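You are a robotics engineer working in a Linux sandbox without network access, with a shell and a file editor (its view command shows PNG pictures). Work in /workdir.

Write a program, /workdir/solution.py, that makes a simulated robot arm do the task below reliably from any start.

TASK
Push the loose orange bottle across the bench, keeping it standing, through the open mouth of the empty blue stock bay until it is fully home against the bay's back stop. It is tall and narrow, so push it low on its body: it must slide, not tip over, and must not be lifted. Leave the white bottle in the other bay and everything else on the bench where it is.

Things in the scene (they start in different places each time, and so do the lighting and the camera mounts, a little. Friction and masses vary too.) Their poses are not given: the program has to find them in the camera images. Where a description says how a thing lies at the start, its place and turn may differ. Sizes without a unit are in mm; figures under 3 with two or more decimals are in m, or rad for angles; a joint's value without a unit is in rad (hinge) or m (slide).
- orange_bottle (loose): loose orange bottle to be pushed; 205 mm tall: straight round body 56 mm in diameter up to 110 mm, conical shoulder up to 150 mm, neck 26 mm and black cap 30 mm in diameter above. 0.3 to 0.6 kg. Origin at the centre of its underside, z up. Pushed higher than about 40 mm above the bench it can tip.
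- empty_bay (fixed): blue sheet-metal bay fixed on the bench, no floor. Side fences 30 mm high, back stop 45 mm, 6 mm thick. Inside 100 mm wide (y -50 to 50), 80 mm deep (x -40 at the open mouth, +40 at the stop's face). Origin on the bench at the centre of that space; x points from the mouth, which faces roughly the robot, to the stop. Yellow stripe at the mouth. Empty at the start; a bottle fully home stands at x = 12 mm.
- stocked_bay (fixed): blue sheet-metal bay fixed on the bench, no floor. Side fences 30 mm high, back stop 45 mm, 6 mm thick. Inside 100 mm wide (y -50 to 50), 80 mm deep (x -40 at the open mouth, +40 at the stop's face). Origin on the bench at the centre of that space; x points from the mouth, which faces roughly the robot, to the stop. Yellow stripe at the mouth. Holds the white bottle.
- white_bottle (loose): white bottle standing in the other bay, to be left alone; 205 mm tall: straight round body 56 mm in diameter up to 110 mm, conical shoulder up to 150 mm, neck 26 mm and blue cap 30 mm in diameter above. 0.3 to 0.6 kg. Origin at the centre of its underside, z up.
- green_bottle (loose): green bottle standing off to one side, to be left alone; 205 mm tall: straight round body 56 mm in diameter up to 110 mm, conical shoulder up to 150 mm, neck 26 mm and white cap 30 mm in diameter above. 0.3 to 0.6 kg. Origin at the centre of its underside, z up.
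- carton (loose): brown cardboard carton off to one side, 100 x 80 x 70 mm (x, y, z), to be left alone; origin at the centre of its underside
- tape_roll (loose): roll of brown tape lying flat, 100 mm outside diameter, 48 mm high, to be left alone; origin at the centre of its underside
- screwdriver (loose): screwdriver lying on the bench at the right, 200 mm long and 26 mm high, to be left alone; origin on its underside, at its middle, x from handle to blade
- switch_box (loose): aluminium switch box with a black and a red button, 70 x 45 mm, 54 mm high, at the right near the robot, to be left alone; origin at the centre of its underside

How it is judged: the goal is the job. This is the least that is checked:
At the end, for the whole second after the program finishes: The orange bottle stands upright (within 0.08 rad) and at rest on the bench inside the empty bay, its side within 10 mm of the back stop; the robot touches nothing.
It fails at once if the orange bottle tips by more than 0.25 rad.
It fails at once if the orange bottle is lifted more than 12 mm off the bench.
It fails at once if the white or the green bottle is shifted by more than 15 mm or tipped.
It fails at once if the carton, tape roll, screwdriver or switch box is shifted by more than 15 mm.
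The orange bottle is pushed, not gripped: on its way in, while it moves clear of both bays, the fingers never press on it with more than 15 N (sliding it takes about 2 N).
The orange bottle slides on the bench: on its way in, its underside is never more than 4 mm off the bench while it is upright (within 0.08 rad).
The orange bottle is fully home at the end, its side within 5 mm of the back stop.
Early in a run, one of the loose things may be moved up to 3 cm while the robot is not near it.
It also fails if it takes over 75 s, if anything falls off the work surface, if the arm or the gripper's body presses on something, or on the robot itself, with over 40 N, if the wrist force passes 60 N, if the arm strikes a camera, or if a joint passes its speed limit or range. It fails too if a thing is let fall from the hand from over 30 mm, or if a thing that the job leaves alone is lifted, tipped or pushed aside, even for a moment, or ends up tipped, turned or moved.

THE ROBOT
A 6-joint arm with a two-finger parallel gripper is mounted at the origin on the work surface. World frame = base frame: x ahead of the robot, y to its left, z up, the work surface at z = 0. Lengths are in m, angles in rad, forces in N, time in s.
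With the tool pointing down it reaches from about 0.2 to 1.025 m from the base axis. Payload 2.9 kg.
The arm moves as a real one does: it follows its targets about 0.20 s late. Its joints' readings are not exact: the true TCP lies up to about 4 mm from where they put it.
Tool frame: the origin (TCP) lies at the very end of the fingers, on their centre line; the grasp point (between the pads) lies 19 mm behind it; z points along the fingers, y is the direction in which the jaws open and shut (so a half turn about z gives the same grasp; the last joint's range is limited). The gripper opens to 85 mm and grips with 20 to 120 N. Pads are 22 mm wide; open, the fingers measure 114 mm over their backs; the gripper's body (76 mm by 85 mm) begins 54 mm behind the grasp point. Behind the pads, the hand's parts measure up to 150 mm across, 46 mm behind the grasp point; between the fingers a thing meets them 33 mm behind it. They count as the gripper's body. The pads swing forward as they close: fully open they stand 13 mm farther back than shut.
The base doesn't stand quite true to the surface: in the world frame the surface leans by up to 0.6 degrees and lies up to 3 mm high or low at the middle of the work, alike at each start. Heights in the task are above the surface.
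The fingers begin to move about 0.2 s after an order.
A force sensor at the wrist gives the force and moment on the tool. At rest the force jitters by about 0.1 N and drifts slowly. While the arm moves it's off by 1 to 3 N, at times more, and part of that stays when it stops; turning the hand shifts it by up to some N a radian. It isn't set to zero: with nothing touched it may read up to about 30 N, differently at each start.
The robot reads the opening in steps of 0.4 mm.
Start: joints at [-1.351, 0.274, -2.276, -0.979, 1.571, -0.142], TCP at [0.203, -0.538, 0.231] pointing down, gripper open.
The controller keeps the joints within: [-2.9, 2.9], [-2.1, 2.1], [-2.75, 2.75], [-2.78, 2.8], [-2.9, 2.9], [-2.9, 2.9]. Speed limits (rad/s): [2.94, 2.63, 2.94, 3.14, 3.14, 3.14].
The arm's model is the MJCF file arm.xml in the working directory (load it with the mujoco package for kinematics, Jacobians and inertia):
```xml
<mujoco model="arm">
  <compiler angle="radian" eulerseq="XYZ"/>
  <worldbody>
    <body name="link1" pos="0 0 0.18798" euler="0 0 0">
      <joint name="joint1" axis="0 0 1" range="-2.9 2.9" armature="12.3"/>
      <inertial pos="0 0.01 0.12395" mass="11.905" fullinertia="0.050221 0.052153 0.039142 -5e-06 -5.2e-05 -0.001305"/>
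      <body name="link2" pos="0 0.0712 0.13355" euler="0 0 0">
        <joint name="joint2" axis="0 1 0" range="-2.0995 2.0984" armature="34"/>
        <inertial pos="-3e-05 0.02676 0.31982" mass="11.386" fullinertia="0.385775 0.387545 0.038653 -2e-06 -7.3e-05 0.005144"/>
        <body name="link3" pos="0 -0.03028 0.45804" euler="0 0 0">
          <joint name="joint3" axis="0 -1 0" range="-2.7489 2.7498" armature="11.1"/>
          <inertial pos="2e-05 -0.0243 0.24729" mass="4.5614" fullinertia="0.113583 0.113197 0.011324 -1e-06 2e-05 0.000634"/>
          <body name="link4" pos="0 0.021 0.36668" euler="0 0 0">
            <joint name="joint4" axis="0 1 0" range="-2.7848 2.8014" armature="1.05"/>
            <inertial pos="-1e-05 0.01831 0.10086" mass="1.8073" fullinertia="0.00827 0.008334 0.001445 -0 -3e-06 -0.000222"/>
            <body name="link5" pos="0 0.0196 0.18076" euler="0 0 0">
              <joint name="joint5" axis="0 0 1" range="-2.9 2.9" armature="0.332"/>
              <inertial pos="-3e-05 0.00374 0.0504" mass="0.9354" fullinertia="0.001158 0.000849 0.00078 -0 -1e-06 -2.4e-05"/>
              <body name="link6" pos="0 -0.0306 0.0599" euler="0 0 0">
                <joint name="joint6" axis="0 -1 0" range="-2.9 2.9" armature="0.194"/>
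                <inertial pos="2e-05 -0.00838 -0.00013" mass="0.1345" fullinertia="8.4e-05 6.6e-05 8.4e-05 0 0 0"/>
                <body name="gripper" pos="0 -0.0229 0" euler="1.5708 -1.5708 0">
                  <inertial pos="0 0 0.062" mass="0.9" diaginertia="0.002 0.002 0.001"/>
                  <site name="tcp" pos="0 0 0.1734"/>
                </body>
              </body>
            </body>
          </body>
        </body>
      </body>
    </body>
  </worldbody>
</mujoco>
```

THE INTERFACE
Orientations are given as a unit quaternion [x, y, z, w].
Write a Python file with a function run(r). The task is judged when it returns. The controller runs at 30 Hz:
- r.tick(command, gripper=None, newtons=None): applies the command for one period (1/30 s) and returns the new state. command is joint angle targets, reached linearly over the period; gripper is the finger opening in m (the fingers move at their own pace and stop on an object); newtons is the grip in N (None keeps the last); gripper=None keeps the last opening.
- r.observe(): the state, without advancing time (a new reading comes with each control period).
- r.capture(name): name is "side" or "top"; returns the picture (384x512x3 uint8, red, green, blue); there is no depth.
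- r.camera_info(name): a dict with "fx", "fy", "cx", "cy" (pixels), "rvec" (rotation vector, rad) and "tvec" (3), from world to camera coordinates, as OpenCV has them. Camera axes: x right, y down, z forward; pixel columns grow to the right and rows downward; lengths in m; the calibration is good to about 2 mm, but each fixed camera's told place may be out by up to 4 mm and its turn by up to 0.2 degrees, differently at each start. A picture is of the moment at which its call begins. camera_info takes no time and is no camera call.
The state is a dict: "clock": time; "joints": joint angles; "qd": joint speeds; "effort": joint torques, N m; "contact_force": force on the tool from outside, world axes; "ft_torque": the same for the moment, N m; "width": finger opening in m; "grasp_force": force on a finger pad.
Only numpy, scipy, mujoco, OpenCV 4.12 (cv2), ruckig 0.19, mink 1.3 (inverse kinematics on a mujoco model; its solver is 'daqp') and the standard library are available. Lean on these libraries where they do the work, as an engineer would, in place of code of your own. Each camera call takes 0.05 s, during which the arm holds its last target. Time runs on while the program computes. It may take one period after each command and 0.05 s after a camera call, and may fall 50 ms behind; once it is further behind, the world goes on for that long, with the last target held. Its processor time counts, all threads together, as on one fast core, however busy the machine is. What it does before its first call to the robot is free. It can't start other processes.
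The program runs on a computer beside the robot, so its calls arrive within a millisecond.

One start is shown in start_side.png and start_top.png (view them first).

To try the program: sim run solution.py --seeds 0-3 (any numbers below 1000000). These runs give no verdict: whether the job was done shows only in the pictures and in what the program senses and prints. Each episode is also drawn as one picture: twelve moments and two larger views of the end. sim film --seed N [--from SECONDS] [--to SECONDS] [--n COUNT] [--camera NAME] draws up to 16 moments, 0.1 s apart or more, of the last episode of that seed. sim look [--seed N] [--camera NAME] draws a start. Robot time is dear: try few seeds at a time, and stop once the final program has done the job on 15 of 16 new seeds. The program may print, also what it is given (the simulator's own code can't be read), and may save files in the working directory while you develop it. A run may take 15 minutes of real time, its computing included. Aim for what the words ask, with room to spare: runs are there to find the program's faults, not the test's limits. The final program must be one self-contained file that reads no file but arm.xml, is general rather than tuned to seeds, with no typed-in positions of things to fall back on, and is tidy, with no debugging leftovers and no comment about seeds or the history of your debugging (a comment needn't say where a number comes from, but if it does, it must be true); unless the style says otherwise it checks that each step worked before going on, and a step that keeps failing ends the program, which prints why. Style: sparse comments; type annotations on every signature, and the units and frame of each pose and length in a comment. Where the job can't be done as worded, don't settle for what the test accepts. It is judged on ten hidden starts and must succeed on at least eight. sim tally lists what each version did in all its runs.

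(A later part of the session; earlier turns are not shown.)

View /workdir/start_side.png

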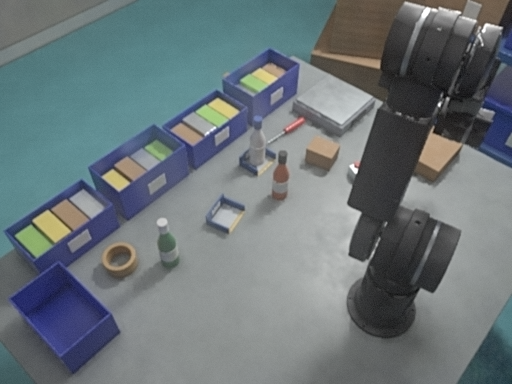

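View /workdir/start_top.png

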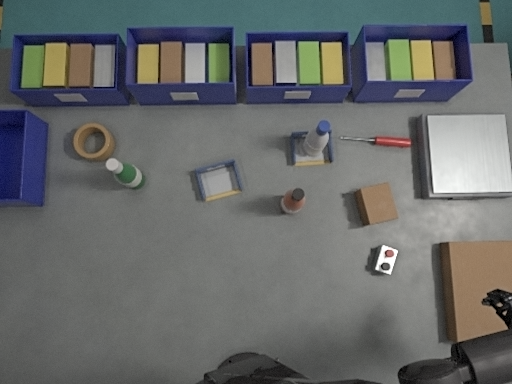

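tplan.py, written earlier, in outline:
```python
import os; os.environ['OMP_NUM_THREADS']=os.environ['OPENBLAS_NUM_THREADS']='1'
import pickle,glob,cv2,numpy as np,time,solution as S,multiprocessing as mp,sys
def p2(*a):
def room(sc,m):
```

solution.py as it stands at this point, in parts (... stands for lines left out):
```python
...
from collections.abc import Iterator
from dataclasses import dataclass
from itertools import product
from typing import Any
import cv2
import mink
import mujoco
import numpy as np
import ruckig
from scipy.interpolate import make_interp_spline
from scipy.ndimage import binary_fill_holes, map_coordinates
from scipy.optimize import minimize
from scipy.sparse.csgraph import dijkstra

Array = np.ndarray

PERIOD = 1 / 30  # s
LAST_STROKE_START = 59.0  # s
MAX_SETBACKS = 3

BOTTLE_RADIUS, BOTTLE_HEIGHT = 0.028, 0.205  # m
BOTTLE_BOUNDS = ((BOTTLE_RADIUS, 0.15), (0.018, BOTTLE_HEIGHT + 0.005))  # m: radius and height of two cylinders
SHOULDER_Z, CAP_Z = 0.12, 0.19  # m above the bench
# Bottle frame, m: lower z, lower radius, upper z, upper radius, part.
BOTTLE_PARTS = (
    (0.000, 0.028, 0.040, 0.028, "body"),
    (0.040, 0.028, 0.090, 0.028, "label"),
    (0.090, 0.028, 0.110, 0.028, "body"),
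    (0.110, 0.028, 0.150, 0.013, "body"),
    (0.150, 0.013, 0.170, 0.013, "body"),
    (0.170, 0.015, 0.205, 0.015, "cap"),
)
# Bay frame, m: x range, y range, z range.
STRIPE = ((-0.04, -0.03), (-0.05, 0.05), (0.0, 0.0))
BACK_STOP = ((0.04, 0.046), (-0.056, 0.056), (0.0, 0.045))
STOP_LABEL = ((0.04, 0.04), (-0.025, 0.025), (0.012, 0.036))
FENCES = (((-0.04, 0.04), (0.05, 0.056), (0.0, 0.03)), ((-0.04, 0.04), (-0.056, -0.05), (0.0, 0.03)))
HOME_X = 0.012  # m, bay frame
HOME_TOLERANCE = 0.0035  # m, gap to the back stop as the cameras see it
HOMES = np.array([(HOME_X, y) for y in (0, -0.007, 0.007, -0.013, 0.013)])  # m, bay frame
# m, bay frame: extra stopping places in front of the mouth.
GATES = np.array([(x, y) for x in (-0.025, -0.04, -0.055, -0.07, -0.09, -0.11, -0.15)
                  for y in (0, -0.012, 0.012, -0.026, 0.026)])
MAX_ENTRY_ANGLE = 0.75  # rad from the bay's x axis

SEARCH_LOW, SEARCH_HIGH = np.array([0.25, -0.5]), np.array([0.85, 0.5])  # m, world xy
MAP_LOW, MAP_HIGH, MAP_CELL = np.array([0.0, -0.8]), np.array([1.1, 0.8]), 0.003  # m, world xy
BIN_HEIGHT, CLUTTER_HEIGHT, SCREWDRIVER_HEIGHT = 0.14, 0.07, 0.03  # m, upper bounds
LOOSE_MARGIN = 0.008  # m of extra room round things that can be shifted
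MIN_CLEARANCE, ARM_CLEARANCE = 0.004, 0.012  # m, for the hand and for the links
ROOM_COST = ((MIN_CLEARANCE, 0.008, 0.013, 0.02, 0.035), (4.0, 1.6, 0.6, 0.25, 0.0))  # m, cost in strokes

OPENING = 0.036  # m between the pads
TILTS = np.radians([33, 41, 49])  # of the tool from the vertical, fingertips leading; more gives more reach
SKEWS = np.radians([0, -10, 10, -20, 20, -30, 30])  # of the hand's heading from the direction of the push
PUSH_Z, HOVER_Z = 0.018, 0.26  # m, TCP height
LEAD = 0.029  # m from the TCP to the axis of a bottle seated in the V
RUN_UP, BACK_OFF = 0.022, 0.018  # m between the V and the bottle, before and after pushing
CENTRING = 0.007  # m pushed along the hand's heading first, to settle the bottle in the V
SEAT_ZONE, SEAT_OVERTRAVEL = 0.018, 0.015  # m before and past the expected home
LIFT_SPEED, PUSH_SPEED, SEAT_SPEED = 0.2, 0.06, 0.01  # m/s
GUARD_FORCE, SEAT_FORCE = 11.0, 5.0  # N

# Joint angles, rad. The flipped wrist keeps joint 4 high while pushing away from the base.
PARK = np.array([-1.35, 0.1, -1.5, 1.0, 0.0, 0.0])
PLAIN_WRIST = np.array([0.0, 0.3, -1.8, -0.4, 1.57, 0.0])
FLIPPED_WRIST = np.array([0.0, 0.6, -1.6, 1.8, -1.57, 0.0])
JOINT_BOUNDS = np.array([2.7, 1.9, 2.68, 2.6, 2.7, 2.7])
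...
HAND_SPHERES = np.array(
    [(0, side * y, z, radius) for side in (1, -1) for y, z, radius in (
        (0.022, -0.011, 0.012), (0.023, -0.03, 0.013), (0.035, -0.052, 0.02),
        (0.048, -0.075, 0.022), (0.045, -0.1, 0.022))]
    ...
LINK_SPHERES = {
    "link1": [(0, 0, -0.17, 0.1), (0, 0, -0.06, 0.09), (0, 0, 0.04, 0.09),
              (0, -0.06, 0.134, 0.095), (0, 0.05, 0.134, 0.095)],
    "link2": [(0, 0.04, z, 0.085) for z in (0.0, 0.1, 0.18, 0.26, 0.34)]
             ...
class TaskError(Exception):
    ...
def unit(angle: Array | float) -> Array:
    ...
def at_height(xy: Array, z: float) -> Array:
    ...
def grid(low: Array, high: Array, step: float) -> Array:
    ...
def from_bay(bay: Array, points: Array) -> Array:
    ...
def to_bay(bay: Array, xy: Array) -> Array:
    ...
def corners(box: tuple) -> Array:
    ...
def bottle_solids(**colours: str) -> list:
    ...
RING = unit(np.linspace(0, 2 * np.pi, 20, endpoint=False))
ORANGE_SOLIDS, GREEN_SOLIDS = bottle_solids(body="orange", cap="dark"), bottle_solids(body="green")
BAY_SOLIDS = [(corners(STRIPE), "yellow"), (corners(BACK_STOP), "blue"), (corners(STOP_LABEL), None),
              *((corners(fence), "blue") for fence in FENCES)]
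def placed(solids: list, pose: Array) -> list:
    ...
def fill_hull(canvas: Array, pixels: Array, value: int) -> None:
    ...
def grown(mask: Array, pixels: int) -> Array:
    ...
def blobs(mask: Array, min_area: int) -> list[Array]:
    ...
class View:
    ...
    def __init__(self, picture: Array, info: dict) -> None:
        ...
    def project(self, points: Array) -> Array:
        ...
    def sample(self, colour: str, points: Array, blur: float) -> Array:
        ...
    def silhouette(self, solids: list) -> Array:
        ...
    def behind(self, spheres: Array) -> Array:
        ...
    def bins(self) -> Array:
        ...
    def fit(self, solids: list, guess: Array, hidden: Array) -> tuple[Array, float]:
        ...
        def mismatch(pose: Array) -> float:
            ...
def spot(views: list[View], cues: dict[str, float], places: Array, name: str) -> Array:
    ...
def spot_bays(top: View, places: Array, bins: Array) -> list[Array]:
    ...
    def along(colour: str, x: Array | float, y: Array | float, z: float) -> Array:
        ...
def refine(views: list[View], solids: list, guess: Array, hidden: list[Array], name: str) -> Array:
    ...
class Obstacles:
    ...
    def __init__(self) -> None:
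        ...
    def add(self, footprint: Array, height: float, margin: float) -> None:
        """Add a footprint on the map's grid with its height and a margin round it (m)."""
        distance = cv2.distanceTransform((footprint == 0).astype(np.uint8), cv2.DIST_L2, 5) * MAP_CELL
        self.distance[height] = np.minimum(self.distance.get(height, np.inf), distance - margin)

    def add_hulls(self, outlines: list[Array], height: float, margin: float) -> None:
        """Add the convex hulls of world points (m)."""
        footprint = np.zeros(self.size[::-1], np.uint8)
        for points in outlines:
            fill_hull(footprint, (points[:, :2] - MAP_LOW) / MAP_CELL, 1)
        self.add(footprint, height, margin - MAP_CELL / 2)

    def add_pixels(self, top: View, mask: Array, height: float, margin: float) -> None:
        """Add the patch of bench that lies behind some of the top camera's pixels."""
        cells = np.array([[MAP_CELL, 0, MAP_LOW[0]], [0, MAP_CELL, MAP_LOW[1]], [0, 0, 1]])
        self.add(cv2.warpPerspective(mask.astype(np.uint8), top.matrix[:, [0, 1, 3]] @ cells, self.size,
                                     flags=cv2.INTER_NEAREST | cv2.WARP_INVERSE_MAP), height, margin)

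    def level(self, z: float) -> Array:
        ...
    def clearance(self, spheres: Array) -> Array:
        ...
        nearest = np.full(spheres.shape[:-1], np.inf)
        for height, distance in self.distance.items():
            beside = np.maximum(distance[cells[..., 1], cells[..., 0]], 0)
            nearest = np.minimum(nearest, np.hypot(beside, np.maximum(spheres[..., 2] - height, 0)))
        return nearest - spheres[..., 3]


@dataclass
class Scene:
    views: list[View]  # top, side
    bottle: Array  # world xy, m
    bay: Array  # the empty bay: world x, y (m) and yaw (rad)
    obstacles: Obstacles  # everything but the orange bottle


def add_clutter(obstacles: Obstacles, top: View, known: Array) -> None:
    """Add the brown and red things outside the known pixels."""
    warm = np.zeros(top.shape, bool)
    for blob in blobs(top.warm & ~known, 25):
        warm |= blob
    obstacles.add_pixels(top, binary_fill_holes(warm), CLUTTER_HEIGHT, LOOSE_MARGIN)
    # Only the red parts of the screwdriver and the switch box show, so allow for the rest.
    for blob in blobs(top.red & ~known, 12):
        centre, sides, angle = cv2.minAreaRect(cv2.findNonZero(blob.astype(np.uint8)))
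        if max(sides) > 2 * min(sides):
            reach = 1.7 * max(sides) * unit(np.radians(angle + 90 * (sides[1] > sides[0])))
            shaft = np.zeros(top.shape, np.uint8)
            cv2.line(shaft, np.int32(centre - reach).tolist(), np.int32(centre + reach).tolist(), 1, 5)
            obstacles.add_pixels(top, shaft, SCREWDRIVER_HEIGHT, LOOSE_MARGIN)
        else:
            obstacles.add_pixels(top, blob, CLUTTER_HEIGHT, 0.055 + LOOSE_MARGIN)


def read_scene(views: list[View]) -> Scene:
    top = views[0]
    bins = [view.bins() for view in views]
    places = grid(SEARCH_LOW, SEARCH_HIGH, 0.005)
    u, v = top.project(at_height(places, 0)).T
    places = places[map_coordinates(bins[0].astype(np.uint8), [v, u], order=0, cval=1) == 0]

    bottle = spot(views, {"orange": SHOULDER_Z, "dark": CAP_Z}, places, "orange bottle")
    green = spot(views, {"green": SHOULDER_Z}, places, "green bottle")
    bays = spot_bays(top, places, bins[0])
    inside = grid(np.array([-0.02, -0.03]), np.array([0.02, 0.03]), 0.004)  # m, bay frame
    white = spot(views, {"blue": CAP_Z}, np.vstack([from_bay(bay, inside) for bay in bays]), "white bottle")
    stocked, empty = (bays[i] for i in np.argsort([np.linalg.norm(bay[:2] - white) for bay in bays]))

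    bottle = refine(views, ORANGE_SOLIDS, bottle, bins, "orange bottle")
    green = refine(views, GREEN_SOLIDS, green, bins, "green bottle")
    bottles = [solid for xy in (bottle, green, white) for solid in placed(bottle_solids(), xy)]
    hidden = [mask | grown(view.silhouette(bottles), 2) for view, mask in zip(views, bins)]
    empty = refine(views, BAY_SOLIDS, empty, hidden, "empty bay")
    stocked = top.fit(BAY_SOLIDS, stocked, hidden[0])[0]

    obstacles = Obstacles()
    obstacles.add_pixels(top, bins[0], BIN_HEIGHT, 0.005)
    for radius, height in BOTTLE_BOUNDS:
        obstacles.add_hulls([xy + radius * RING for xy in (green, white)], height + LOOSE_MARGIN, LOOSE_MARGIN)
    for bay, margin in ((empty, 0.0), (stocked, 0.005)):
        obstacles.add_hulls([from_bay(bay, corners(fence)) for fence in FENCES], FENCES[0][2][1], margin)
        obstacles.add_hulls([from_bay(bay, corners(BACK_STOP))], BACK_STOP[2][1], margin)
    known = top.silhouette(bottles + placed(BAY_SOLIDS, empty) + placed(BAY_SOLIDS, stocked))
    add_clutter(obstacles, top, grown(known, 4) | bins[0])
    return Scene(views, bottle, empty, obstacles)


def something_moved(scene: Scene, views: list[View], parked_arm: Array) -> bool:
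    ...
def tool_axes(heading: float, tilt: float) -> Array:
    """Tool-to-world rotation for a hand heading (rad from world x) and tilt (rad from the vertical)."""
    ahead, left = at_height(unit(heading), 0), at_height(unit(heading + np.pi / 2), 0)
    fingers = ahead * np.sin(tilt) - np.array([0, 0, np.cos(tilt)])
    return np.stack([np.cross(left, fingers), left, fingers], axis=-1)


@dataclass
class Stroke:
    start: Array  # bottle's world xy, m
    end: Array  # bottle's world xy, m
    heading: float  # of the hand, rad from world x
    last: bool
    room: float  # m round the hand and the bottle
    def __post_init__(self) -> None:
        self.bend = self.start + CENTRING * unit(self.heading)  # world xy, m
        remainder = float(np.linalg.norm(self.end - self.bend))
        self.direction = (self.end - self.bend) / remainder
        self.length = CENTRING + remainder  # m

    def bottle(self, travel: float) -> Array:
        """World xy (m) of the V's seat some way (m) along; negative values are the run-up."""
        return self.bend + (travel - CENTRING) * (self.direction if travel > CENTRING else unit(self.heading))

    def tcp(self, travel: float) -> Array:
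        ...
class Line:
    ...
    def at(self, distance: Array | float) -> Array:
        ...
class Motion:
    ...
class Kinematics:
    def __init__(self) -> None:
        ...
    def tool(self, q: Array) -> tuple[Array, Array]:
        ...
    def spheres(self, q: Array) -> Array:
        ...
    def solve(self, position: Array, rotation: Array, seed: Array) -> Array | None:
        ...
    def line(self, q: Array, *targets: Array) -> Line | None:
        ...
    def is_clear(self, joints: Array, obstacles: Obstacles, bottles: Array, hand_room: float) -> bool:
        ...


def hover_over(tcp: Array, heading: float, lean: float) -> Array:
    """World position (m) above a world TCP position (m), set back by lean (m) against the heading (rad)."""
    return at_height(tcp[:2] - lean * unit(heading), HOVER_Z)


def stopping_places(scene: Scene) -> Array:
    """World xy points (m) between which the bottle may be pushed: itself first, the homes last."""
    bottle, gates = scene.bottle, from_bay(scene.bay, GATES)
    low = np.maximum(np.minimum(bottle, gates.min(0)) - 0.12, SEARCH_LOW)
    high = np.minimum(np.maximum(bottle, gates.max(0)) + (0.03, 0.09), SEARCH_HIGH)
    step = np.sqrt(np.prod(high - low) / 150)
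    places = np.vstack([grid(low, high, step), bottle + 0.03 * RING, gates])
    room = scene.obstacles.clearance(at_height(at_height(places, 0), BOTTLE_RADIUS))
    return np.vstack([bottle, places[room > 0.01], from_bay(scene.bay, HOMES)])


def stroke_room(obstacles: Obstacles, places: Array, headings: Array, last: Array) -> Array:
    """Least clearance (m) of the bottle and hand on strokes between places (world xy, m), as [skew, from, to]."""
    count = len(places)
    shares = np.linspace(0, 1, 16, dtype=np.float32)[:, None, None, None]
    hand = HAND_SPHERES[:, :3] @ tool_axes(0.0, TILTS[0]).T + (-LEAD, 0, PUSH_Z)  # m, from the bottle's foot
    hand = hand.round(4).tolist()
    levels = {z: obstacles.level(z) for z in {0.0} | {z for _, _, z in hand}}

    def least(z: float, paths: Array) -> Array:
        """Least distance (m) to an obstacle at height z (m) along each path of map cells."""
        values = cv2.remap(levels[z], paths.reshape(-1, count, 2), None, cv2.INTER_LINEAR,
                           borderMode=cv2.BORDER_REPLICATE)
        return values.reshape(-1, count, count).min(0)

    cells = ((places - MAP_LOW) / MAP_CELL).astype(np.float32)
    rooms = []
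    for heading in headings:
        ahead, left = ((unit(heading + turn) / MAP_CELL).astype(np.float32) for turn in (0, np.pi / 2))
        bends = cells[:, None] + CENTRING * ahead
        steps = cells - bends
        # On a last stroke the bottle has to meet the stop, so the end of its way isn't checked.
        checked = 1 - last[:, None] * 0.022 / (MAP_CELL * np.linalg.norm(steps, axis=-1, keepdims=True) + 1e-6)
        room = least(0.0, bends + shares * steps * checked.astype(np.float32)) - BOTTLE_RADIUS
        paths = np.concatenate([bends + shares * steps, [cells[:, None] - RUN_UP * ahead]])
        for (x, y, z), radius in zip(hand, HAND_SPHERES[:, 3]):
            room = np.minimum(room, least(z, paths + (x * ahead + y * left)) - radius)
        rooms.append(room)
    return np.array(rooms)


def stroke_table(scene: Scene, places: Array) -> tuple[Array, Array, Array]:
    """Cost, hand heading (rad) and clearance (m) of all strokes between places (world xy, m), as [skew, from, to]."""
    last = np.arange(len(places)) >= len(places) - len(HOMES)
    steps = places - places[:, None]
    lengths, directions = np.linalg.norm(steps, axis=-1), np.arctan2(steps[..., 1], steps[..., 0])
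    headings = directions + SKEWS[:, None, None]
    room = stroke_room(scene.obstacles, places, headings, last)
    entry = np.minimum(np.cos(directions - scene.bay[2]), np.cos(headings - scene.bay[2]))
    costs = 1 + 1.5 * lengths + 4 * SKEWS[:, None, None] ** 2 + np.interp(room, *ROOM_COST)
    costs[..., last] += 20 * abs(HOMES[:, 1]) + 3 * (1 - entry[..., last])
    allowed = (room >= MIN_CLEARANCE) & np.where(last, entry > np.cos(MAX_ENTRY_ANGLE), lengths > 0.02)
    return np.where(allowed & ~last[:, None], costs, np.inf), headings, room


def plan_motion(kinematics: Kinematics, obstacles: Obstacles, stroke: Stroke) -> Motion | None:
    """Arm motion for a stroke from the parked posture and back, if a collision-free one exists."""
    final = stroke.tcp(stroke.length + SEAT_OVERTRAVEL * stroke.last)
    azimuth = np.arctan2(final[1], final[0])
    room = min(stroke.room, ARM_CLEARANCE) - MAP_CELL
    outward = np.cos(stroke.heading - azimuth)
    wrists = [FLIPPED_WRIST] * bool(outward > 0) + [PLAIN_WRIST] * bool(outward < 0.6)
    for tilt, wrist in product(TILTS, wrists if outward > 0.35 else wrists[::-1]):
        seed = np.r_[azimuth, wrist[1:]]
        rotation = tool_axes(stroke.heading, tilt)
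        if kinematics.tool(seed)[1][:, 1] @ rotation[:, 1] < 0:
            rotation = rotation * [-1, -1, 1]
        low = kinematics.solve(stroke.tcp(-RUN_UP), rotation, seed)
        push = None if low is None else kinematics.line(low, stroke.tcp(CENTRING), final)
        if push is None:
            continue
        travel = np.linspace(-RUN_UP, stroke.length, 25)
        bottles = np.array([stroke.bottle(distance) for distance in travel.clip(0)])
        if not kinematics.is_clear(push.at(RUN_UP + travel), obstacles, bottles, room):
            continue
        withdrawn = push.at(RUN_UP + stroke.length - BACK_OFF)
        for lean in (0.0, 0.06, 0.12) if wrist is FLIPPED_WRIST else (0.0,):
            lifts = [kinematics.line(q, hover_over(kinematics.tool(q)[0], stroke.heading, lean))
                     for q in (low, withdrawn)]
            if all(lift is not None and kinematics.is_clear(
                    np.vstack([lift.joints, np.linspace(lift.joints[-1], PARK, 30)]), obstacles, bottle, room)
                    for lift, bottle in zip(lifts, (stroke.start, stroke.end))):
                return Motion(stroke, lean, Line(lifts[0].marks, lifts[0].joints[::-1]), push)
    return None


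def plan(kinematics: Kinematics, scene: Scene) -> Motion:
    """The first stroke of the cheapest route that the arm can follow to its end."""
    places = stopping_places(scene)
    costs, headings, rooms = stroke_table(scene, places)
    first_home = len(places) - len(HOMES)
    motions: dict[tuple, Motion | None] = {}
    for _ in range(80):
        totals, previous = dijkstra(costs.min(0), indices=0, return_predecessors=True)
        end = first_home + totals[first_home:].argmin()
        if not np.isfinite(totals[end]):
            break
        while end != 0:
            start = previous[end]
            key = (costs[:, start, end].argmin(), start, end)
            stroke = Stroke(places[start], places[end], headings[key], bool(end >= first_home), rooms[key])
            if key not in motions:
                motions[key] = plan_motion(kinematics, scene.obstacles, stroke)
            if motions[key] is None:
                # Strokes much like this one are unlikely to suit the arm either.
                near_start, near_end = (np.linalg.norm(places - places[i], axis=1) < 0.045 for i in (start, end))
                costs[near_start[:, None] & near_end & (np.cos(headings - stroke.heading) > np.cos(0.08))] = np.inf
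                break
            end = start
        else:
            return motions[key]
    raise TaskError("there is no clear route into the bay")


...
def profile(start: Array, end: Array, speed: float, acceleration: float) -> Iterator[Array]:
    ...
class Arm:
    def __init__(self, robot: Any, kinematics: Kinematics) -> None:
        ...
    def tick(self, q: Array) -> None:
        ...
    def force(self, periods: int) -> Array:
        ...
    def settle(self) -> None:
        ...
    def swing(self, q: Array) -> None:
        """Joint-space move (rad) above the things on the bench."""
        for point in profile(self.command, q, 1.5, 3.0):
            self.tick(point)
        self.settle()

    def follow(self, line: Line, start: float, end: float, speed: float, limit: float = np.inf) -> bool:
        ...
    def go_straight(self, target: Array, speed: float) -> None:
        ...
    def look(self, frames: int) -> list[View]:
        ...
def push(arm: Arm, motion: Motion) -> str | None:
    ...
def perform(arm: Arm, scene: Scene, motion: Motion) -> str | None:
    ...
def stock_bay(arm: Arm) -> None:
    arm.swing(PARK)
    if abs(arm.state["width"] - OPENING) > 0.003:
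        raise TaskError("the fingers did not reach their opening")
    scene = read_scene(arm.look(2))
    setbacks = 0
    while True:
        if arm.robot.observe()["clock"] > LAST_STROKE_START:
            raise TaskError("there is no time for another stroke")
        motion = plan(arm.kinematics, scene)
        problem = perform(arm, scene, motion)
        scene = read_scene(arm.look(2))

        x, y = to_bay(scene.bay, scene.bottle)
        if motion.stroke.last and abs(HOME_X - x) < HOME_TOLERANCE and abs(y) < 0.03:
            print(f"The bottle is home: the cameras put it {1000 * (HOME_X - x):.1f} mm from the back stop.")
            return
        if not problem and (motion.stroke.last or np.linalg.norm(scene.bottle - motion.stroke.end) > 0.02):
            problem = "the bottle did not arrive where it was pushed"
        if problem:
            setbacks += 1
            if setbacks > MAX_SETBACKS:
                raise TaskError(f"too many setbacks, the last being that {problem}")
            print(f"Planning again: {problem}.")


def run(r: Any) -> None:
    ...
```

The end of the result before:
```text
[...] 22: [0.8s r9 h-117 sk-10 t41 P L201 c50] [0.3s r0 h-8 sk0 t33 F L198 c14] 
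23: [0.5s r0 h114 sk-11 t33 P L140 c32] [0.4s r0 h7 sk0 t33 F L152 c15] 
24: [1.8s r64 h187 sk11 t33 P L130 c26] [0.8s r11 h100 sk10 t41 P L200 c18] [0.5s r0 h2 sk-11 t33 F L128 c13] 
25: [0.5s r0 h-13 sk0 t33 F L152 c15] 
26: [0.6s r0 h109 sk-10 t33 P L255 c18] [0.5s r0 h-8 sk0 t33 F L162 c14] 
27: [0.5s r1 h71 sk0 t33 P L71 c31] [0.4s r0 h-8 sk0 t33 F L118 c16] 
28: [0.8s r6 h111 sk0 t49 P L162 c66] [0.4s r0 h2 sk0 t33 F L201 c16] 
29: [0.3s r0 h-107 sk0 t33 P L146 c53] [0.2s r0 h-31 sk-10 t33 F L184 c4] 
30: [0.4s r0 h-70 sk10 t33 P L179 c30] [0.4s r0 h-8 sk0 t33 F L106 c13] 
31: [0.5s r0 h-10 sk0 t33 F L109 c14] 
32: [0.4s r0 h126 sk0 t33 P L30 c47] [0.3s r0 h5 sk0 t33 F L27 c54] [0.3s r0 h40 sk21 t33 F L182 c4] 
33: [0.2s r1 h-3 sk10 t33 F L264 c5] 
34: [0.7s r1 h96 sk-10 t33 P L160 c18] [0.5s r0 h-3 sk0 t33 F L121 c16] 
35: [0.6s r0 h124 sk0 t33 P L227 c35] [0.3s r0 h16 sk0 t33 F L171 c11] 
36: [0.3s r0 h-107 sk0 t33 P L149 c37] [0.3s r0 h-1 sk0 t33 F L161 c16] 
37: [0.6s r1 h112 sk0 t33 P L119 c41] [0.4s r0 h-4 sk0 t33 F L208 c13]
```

```bash
cd /workdir; cat > dbg4.py <<'E'
import pickle,glob,cv2,numpy as np,solution as S,sys
F=sorted(glob.glob('data/g*.pkl'));ims=[]
for i in map(int,sys.argv[1:]):
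    d=pickle.load(open(F[i],'rb'));sc=S.read_scene([S.View(np.mean(d[n][:2],0),d[n+'_info']) for n in('top','side')])
    X,Y=np.meshgrid(np.arange(.1,-.25,-.0005),np.arange(.175,-.175,-.0005),indexing='ij'); P=S.from_bay(sc.bay,np.stack([X,Y,0*X],-1))
    u=sc.views[0].project(P).astype(np.float32); im=cv2.remap(d['top'][0][...,::-1].copy(),u[...,0],u[...,1],cv2.INTER_CUBIC)
    c=sc.obstacles.clearance(S.at_height(P,0)); im[(c>0)&(c<.003)]=(0,0,255)
    im[::100]=255; im[:,50::100]=255; ims.append(im)
cv2.imwrite('pics/z.png',np.vstack([np.hstack(ims[:2]),np.hstack(ims[2:])]))
E
python dbg4.py 3 13 29 32
```

View /workdir/pics/z.png

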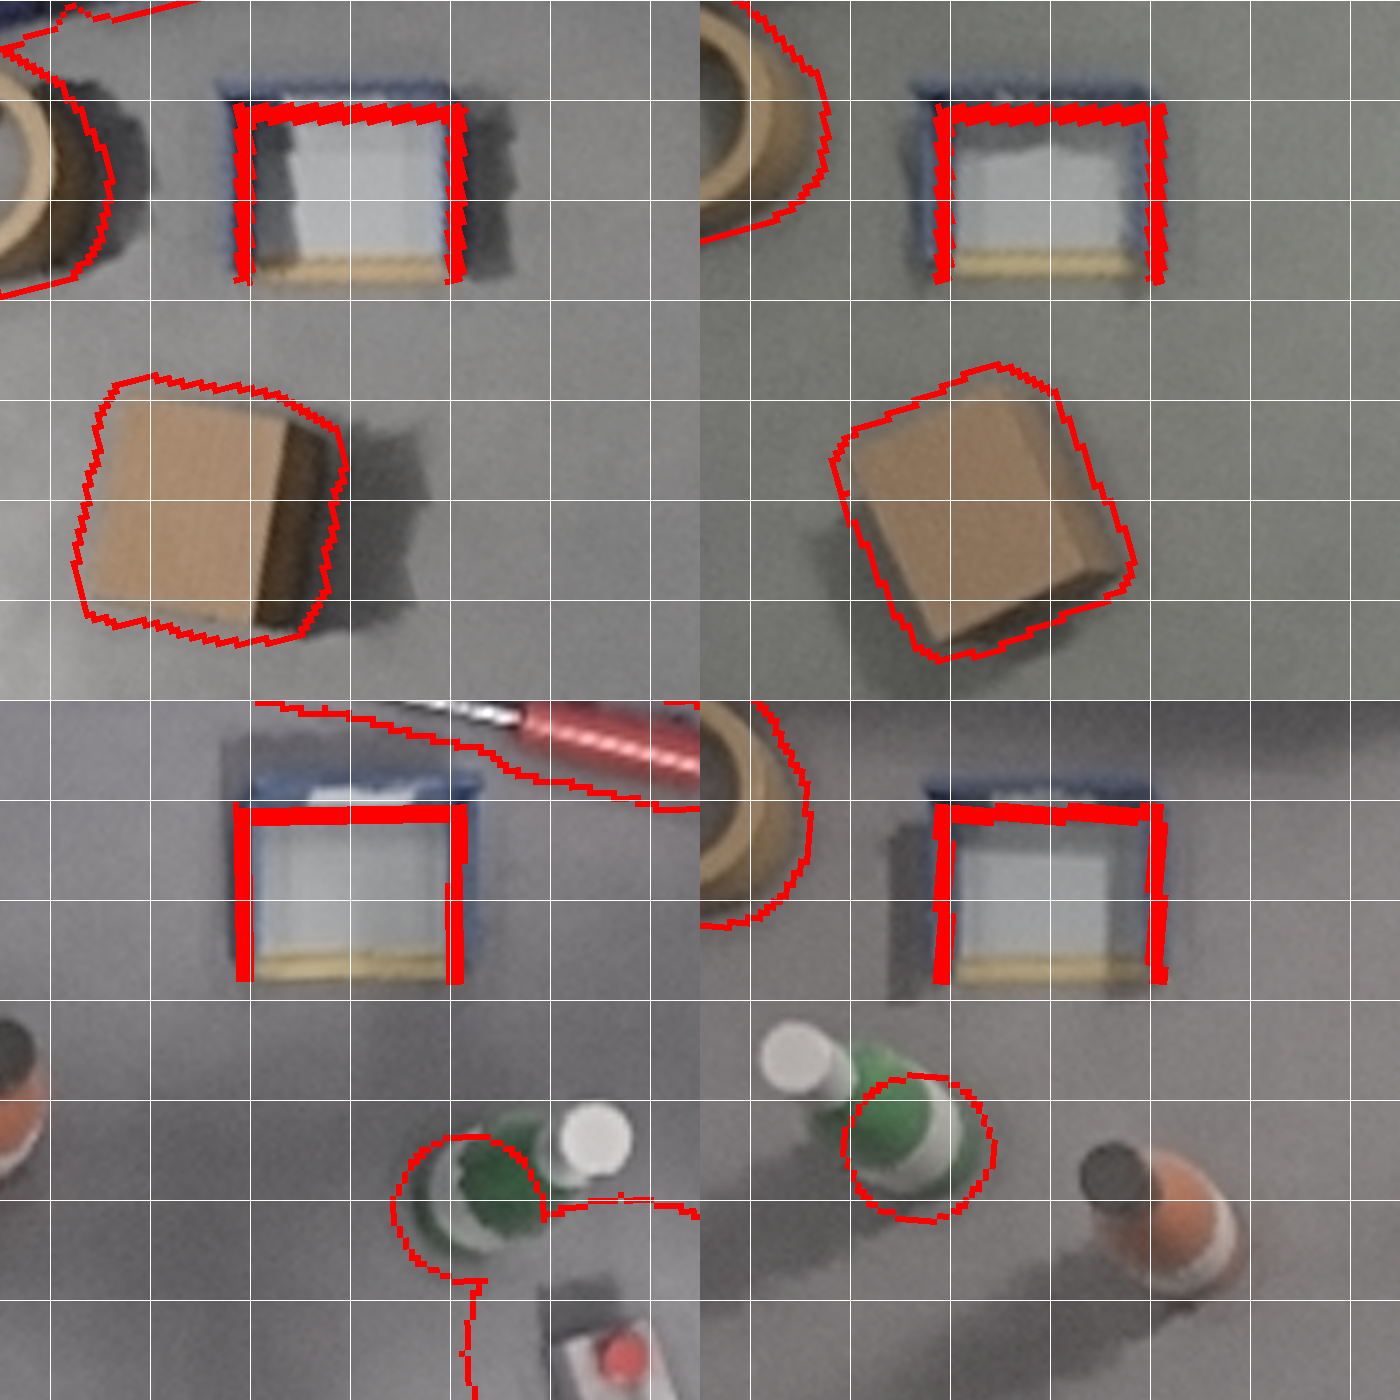

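```bash
cd /workdir; python - <<'E'
s=open('solution.py').read()
def rep(a,b):
    global s
    assert s.count(a)==1,(a,s.count(a)); s=s.replace(a,b)
a=s.index('    def add_pixels');b=s.index('    def level')
s=s[:a]+'''    def add_pixels(self, top: View, mask: Array, height: float, margin: float, solid: bool = False) -> None:
        """Add whatever may stand behind some top-camera pixels; a solid prism must show its top there too."""
        footprint = np.ones(self.size[::-1], np.uint8)
        for z in (0, height) if solid else (0,):
            cells = np.array([[MAP_CELL, 0, MAP_LOW[0]], [0, MAP_CELL, MAP_LOW[1]], [0, 0, z], [0, 0, 1]])
            footprint &= cv2.warpPerspective(mask.astype(np.uint8), top.matrix @ cells, self.size,
                                             flags=cv2.INTER_NEAREST | cv2.WARP_INVERSE_MAP)
        self.add(footprint, height, margin)

'''+s[b:]
rep('''    obstacles.add_pixels(top, binary_fill_holes(warm), CLUTTER_HEIGHT, LOOSE_MARGIN)
''','''    for height in (TAPE_HEIGHT, CARTON_HEIGHT):
        obstacles.add_pixels(top, binary_fill_holes(warm), height, LOOSE_MARGIN, solid=True)
''')
rep('blob, CLUTTER_HEIGHT, 0.055 + LOOSE_MARGIN','blob, SWITCH_BOX_HEIGHT, 0.05 + LOOSE_MARGIN')
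rep('BIN_HEIGHT, CLUTTER_HEIGHT, SCREWDRIVER_HEIGHT = 0.14, 0.07, 0.03  # m, upper bounds','BIN_HEIGHT, CARTON_HEIGHT, TAPE_HEIGHT, SWITCH_BOX_HEIGHT, SCREWDRIVER_HEIGHT = 0.14, 0.07, 0.048, 0.054, 0.03  # m')
# margin applies upward too
rep('''        """Add a footprint on the map's grid with its height and a margin round it (m)."""
''','''        """Add a footprint on the map's grid with its height (m) and a margin (m) round and over it."""
        height += margin
''')
rep('''cv2.DIST_L2, 5) * MAP_CELL
''','''cv2.DIST_L2, 5) * MAP_CELL
''')
rep('distance - margin)','distance - margin)')
rep('self.add(footprint, height, margin - MAP_CELL / 2)','self.add(footprint, height, margin)')
rep('''            fill_hull(footprint, (points[:, :2] - MAP_LOW) / MAP_CELL, 1)''','''            fill_hull(footprint, (points[:, :2] - MAP_LOW) / MAP_CELL, 1)''')
rep('height + LOOSE_MARGIN, LOOSE_MARGIN)','height, LOOSE_MARGIN)')
rep('HOMES = np.array([(HOME_X, y) for y in (0, -0.007, 0.007, -0.013, 0.013)])  # m, bay frame','HOMES_Y = (0, -0.007, 0.007, -0.013, 0.013)  # m, bay frame')
rep('''        self.bend = self.start + CENTRING * unit(self.heading)  # world xy, m
''','''        self.centring = float(centring(np.linalg.norm(self.end - self.start)))  # m
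        self.bend = self.start + self.centring * unit(self.heading)  # world xy, m
''')
rep('self.length = CENTRING + remainder','self.length = self.centring + remainder')
rep('''        return self.bend + (travel - CENTRING) * (self.direction if travel > CENTRING else unit(self.heading))''','''        travel -= self.centring
        return self.bend + travel * (self.direction if travel > 0 else unit(self.heading))''')
rep('stroke.tcp(CENTRING)','stroke.tcp(stroke.centring)')
rep('''@dataclass
class Stroke''','''def centring(length: Array) -> Array:
    """How far (m) a stroke of some length (m) first runs along the hand's heading, to settle the bottle in the V."""
    return np.minimum(0.007, length / 3)


@dataclass
class Stroke''')
rep("CENTRING = 0.007  # m pushed along the hand's heading first, to settle the bottle in the V\n","")
rep('''SKEWS = np.radians([0, -10, 10, -20, 20, -30, 30])  # of the hand's heading from the direction of the push
''','''SKEWS = np.radians([0, -10, 10, -19, 19, -27, 27])  # of the hand's heading from the direction of the push
MAX_SKEW = np.radians(31)  # the V loses the bottle at 40 degrees
''')
a=s.index('def stopping_places');b=s.index('def stroke_room')
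s=s[:a]+'''def stopping_places(scene: Scene) -> tuple[Array, Array]:
    """World xy points (m) between which the bottle may be pushed, its own first, and which of them are homes."""
    bottle, gates = scene.bottle, from_bay(scene.bay, GATES)
    low = np.maximum(np.minimum(bottle, gates.min(0)) - 0.12, SEARCH_LOW)
    high = np.minimum(np.maximum(bottle, gates.max(0)) + (0.03, 0.09), SEARCH_HIGH)
    step = np.sqrt(np.prod(high - low) / 150)
    vias = np.vstack([grid(low, high, step), bottle + 0.03 * RING, gates])
    vias = vias[scene.obstacles.clearance(at_height(at_height(vias, 0), BOTTLE_RADIUS)) > 2 * MIN_CLEARANCE]
    straight_on = np.clip(to_bay(scene.bay, bottle)[1], -0.022, 0.022)
    homes = from_bay(scene.bay, np.array([(HOME_X, y) for y in (*HOMES_Y, straight_on)]))
    places = np.vstack([bottle, vias, homes])
    return places, np.arange(len(places)) > len(vias)


'''+s[b:]
a=s.index('    rooms = []\n');b=s.index('        paths = np.concatenate([bends')
s=s[:a]+'''    lengths = np.linalg.norm(places - places[:, None], axis=-1, keepdims=True).astype(np.float32) + 1e-6
    # The bottle may begin in a tight spot, and on a last stroke it has to meet the stop.
    slack = (2 * MIN_CLEARANCE - obstacles.clearance(at_height(at_height(places, 0), BOTTLE_RADIUS))).clip(0)
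    bottle_shares = np.minimum(shares, 1 - np.float32(0.022) * last[:, None] / lengths)
    rooms = []
    for heading in headings:
        ahead, left = ((unit(heading + turn) / MAP_CELL).astype(np.float32) for turn in (0, np.pi / 2))
        bends = cells[:, None] + centring(lengths) * ahead
        steps = cells - bends
        room = least(0.0, bends + bottle_shares * steps) - BOTTLE_RADIUS + slack[:, None]
'''+s[b:]
a=s.index('def stroke_table');b=s.index('def plan_motion')
s=s[:a]+'''def stroke_table(scene: Scene, places: Array, last: Array) -> tuple[Array, Array, Array]:
    """Cost, hand heading (rad) and clearance (m) of all strokes between places (world xy, m), as [skew, from, to]."""
    steps = places - places[:, None]
    lengths, directions = np.linalg.norm(steps, axis=-1), np.arctan2(steps[..., 1], steps[..., 0])
    skews = SKEWS[:, None, None]
    headings = directions + skews
    skews = np.arctan2(lengths * np.sin(skews), lengths * np.cos(skews) - centring(lengths))
    room = stroke_room(scene.obstacles, places, headings, last)
    entry = np.minimum(np.cos(directions - scene.bay[2]), np.cos(headings - scene.bay[2]))
    costs = 1 + 1.5 * lengths + 4 * skews ** 2 + np.interp(room, *ROOM_COST)
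    costs[..., last] += 20 * abs(to_bay(scene.bay, places[last])[:, 1]) + 3 * (1 - entry[..., last])
    allowed = (room >= MIN_CLEARANCE) & (abs(skews) < MAX_SKEW) & ~last[:, None]
    allowed &= np.where(last, entry > np.cos(MAX_ENTRY_ANGLE), lengths > 0.02)
    return np.where(allowed, costs, np.inf), headings, room


'''+s[b:]
rep('''    places = stopping_places(scene)
    costs, headings, rooms = stroke_table(scene, places)
    first_home = len(places) - len(HOMES)
''','''    places, is_home = stopping_places(scene)
    costs, headings, rooms = stroke_table(scene, places, is_home)
''')
rep('''        end = first_home + totals[first_home:].argmin()
        if not np.isfinite(totals[end]):''','''        totals[~is_home] = np.inf
        end = totals.argmin()
        if not np.isfinite(totals[end]):''')
rep('bool(end >= first_home)','bool(is_home[end])')
rep('abs(HOME_X - x) < HOME_TOLERANCE and','-0.01 < HOME_X - x < HOME_TOLERANCE and')
rep('profile(self.command, q, 1.5, 3.0)','profile(self.command, q, 1.8, 3.8)')
rep('LAST_STROKE_START = 59.0','LAST_STROKE_START = 58.0')
open('solution.py','w').write(s)
E
python tplan.py; cat > t_in.py <<'E'
from tplan import *
d=pickle.load(open(F[4],'rb'));sc=S.read_scene([S.View(np.mean(d[n][:2],0),d[n+'_info']) for n in('top','side')])
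for p in([.008,0],[.008,.009],[0,.016],[-.02,.02],[-.05,.018],[-.066,.04],[.007,-.021]):
    sc.bottle=S.from_bay(sc.bay,np.array(p))
    try: s=S.plan(K,sc).stroke; print(p,S.to_bay(sc.bay,s.end).round(3),s.last,round(s.heading-sc.bay[2],2),round(s.room,3))
    except S.TaskError as e: print(p,e)
E
python t_in.py
```

```text
0: [0.5s r2 h14 sk-11 t33 F L127 c34] [0.3s r0 h-18 sk0 t33 F L117 c13] 
1: [0.8s r7 h178 sk0 t33 P L95 c39] [0.7s r2 h4 sk-10 t33 F L284 c13] 
2: [0.6s r0 h-78 sk0 t33 P L83 c22] [0.6s r0 h2 sk0 t33 F L103 c15] 
3: FAIL rej0 0.3s
4: [0.7s r3 h86 sk0 t33 P L54 c19] [0.5s r0 h-15 sk0 t33 F L122 c13] 
5: [0.7s r7 h-81 sk0 t33 P L317 c18] [0.3s r0 h-20 sk-10 t33 F L161 c13] 
6: [0.4s r0 h132 sk10 t33 P L191 c14] [0.4s r0 h12 sk0 t33 F L147 c12] 
7: [0.6s r0 h17 sk0 t33 F L140 c59] [0.6s r0 h-9 sk0 t33 F L97 c14] 
8: [0.6s r0 h142 sk10 t33 P L225 c16] [0.6s r0 h10 sk0 t33 F L201 c14] 
9: [0.9s r6 h-108 sk10 t33 P L164 c19] [0.6s r0 h1 sk0 t33 F L149 c14] 
10: [0.6s r0 h-154 sk0 t33 P L173 c18] [0.6s r0 h-10 sk0 t33 F L233 c13] 
11: [0.5s r0 h-15 sk-11 t33 F L119 c11] 
12: [0.6s r0 h99 sk-11 t33 P L76 c16] [0.6s r0 h-102 sk10 t33 P L382 c22] [0.3s r0 h15 sk0 t41 F L163 c12] 
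13: FAIL rej0 0.4s
14: [1.0s r7 h-68 sk0 t33 P L64 c39] [0.7s r0 h-98 sk0 t33 P L268 c27] [0.5s r0 h-14 sk0 t33 F L121 c14] 
15: [0.7s r2 h94 sk0 t33 P L64 c51] [0.5s r0 h-5 sk0 t33 F L163 c14] 
16: [0.7s r2 h-131 sk10 t33 P L218 c13] [0.5s r0 h-81 sk0 t41 P L205 c69] [0.3s r0 h-20 sk0 t33 F L155 c12] 
17: [0.6s r0 h-140 sk0 t33 P L155 c29] [0.6s r0 h-15 sk0 t33 F L181 c14] 
18: [0.5s r1 h-48 sk-0 t33 F L55 c26] [0.4s r0 h-4 sk0 t33 F L82 c12] 
19: [0.7s r0 h104 sk-10 t33 P L211 c30] [0.6s r0 h-13 sk0 t33 F L174 c13] 
20: [0.7s r2 h134 sk0 t33 P L58 c29] [0.7s r0 h4 sk0 t33 F L189 c15] 
21: [0.5s r0 h104 sk-10 t33 P L169 c17] [0.5s r0 h-11 sk0 t33 F L150 c13] 
22: [1.0s r9 h-117 sk-10 t41 P L201 c48] [0.4s r0 h-8 sk0 t33 F L198 c13] 
23: [0.8s r0 h114 sk-11 t33 P L140 c30] [0.6s r0 h7 sk0 t33 F L152 c13] 
24: [1.4s r29 h-159 sk11 t33 P L133 c27] [1.0s r13 h95 sk10 t33 P L257 c9] [0.7s r0 h-3 sk0 t33 F L103 c15] 
25: [0.6s r0 h-13 sk0 t33 F L152 c14] 
26: [0.7s r0 h111 sk-10 t33 P L246 c18] [0.5s r0 h-15 sk-10 t33 F L163 c12] 
27: [0.7s r1 h71 sk0 t33 P L71 c29] [0.6s r0 h-8 sk0 t33 F L118 c14] 
28: [0.9s r6 h111 sk0 t49 P L162 c64] [0.7s r0 h2 sk0 t33 F L201 c15] 
29: [0.4s r0 h-125 sk0 t33 P L171 c76] [0.3s r0 h-35 sk-20 t33 F L237 c3] 
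30: [0.5s r0 h-70 sk10 t33 P L179 c28] [0.4s r0 h-8 sk0 t33 F L106 c12] 
31: [0.6s r0 h-10 sk0 t33 F L109 c13] 
32: [0.5s r3 h82 sk13 t33 P L30 c92] [0.4s r0 h18 sk0 t33 F L30 c44] [0.3s r0 h39 sk20 t33 F L151 c3] 
33: [0.3s r1 h-3 sk10 t33 F L264 c4] 
34: [0.7s r0 h118 sk0 t33 P L177 c21] [0.6s r0 h-3 sk0 t33 F L161 c15] 
35: [0.6s r0 h124 sk0 t33 P L227 c33] [0.4s r0 h16 sk0 t33 F L171 c10] 
36: [0.4s r0 h-102 sk0 t33 P L141 c32] [0.3s r0 h-3 sk0 t33 F L148 c14] 
37: [0.7s r2 h110 sk11 t33 P L112 c36] [0.6s r0 h-5 sk0 t33 F L182 c12] 
[0.008, 0] [0.012 0.   ] True 0.0 0.015
[0.008, 0.009] [0.012 0.009] True 0.17 0.013
[0, 0.016] [0.012 0.016] True 0.17 0.005
[-0.02, 0.02] [0.012 0.02 ] True 0.33 0.005
[-0.05, 0.018] [0.012 0.   ] True -0.11 0.005
[-0.066, 0.04] [-0.04 -0.  ] False -0.66 0.005
[0.007, -0.021] [ 0.012 -0.021] True -0.33 0.005
```

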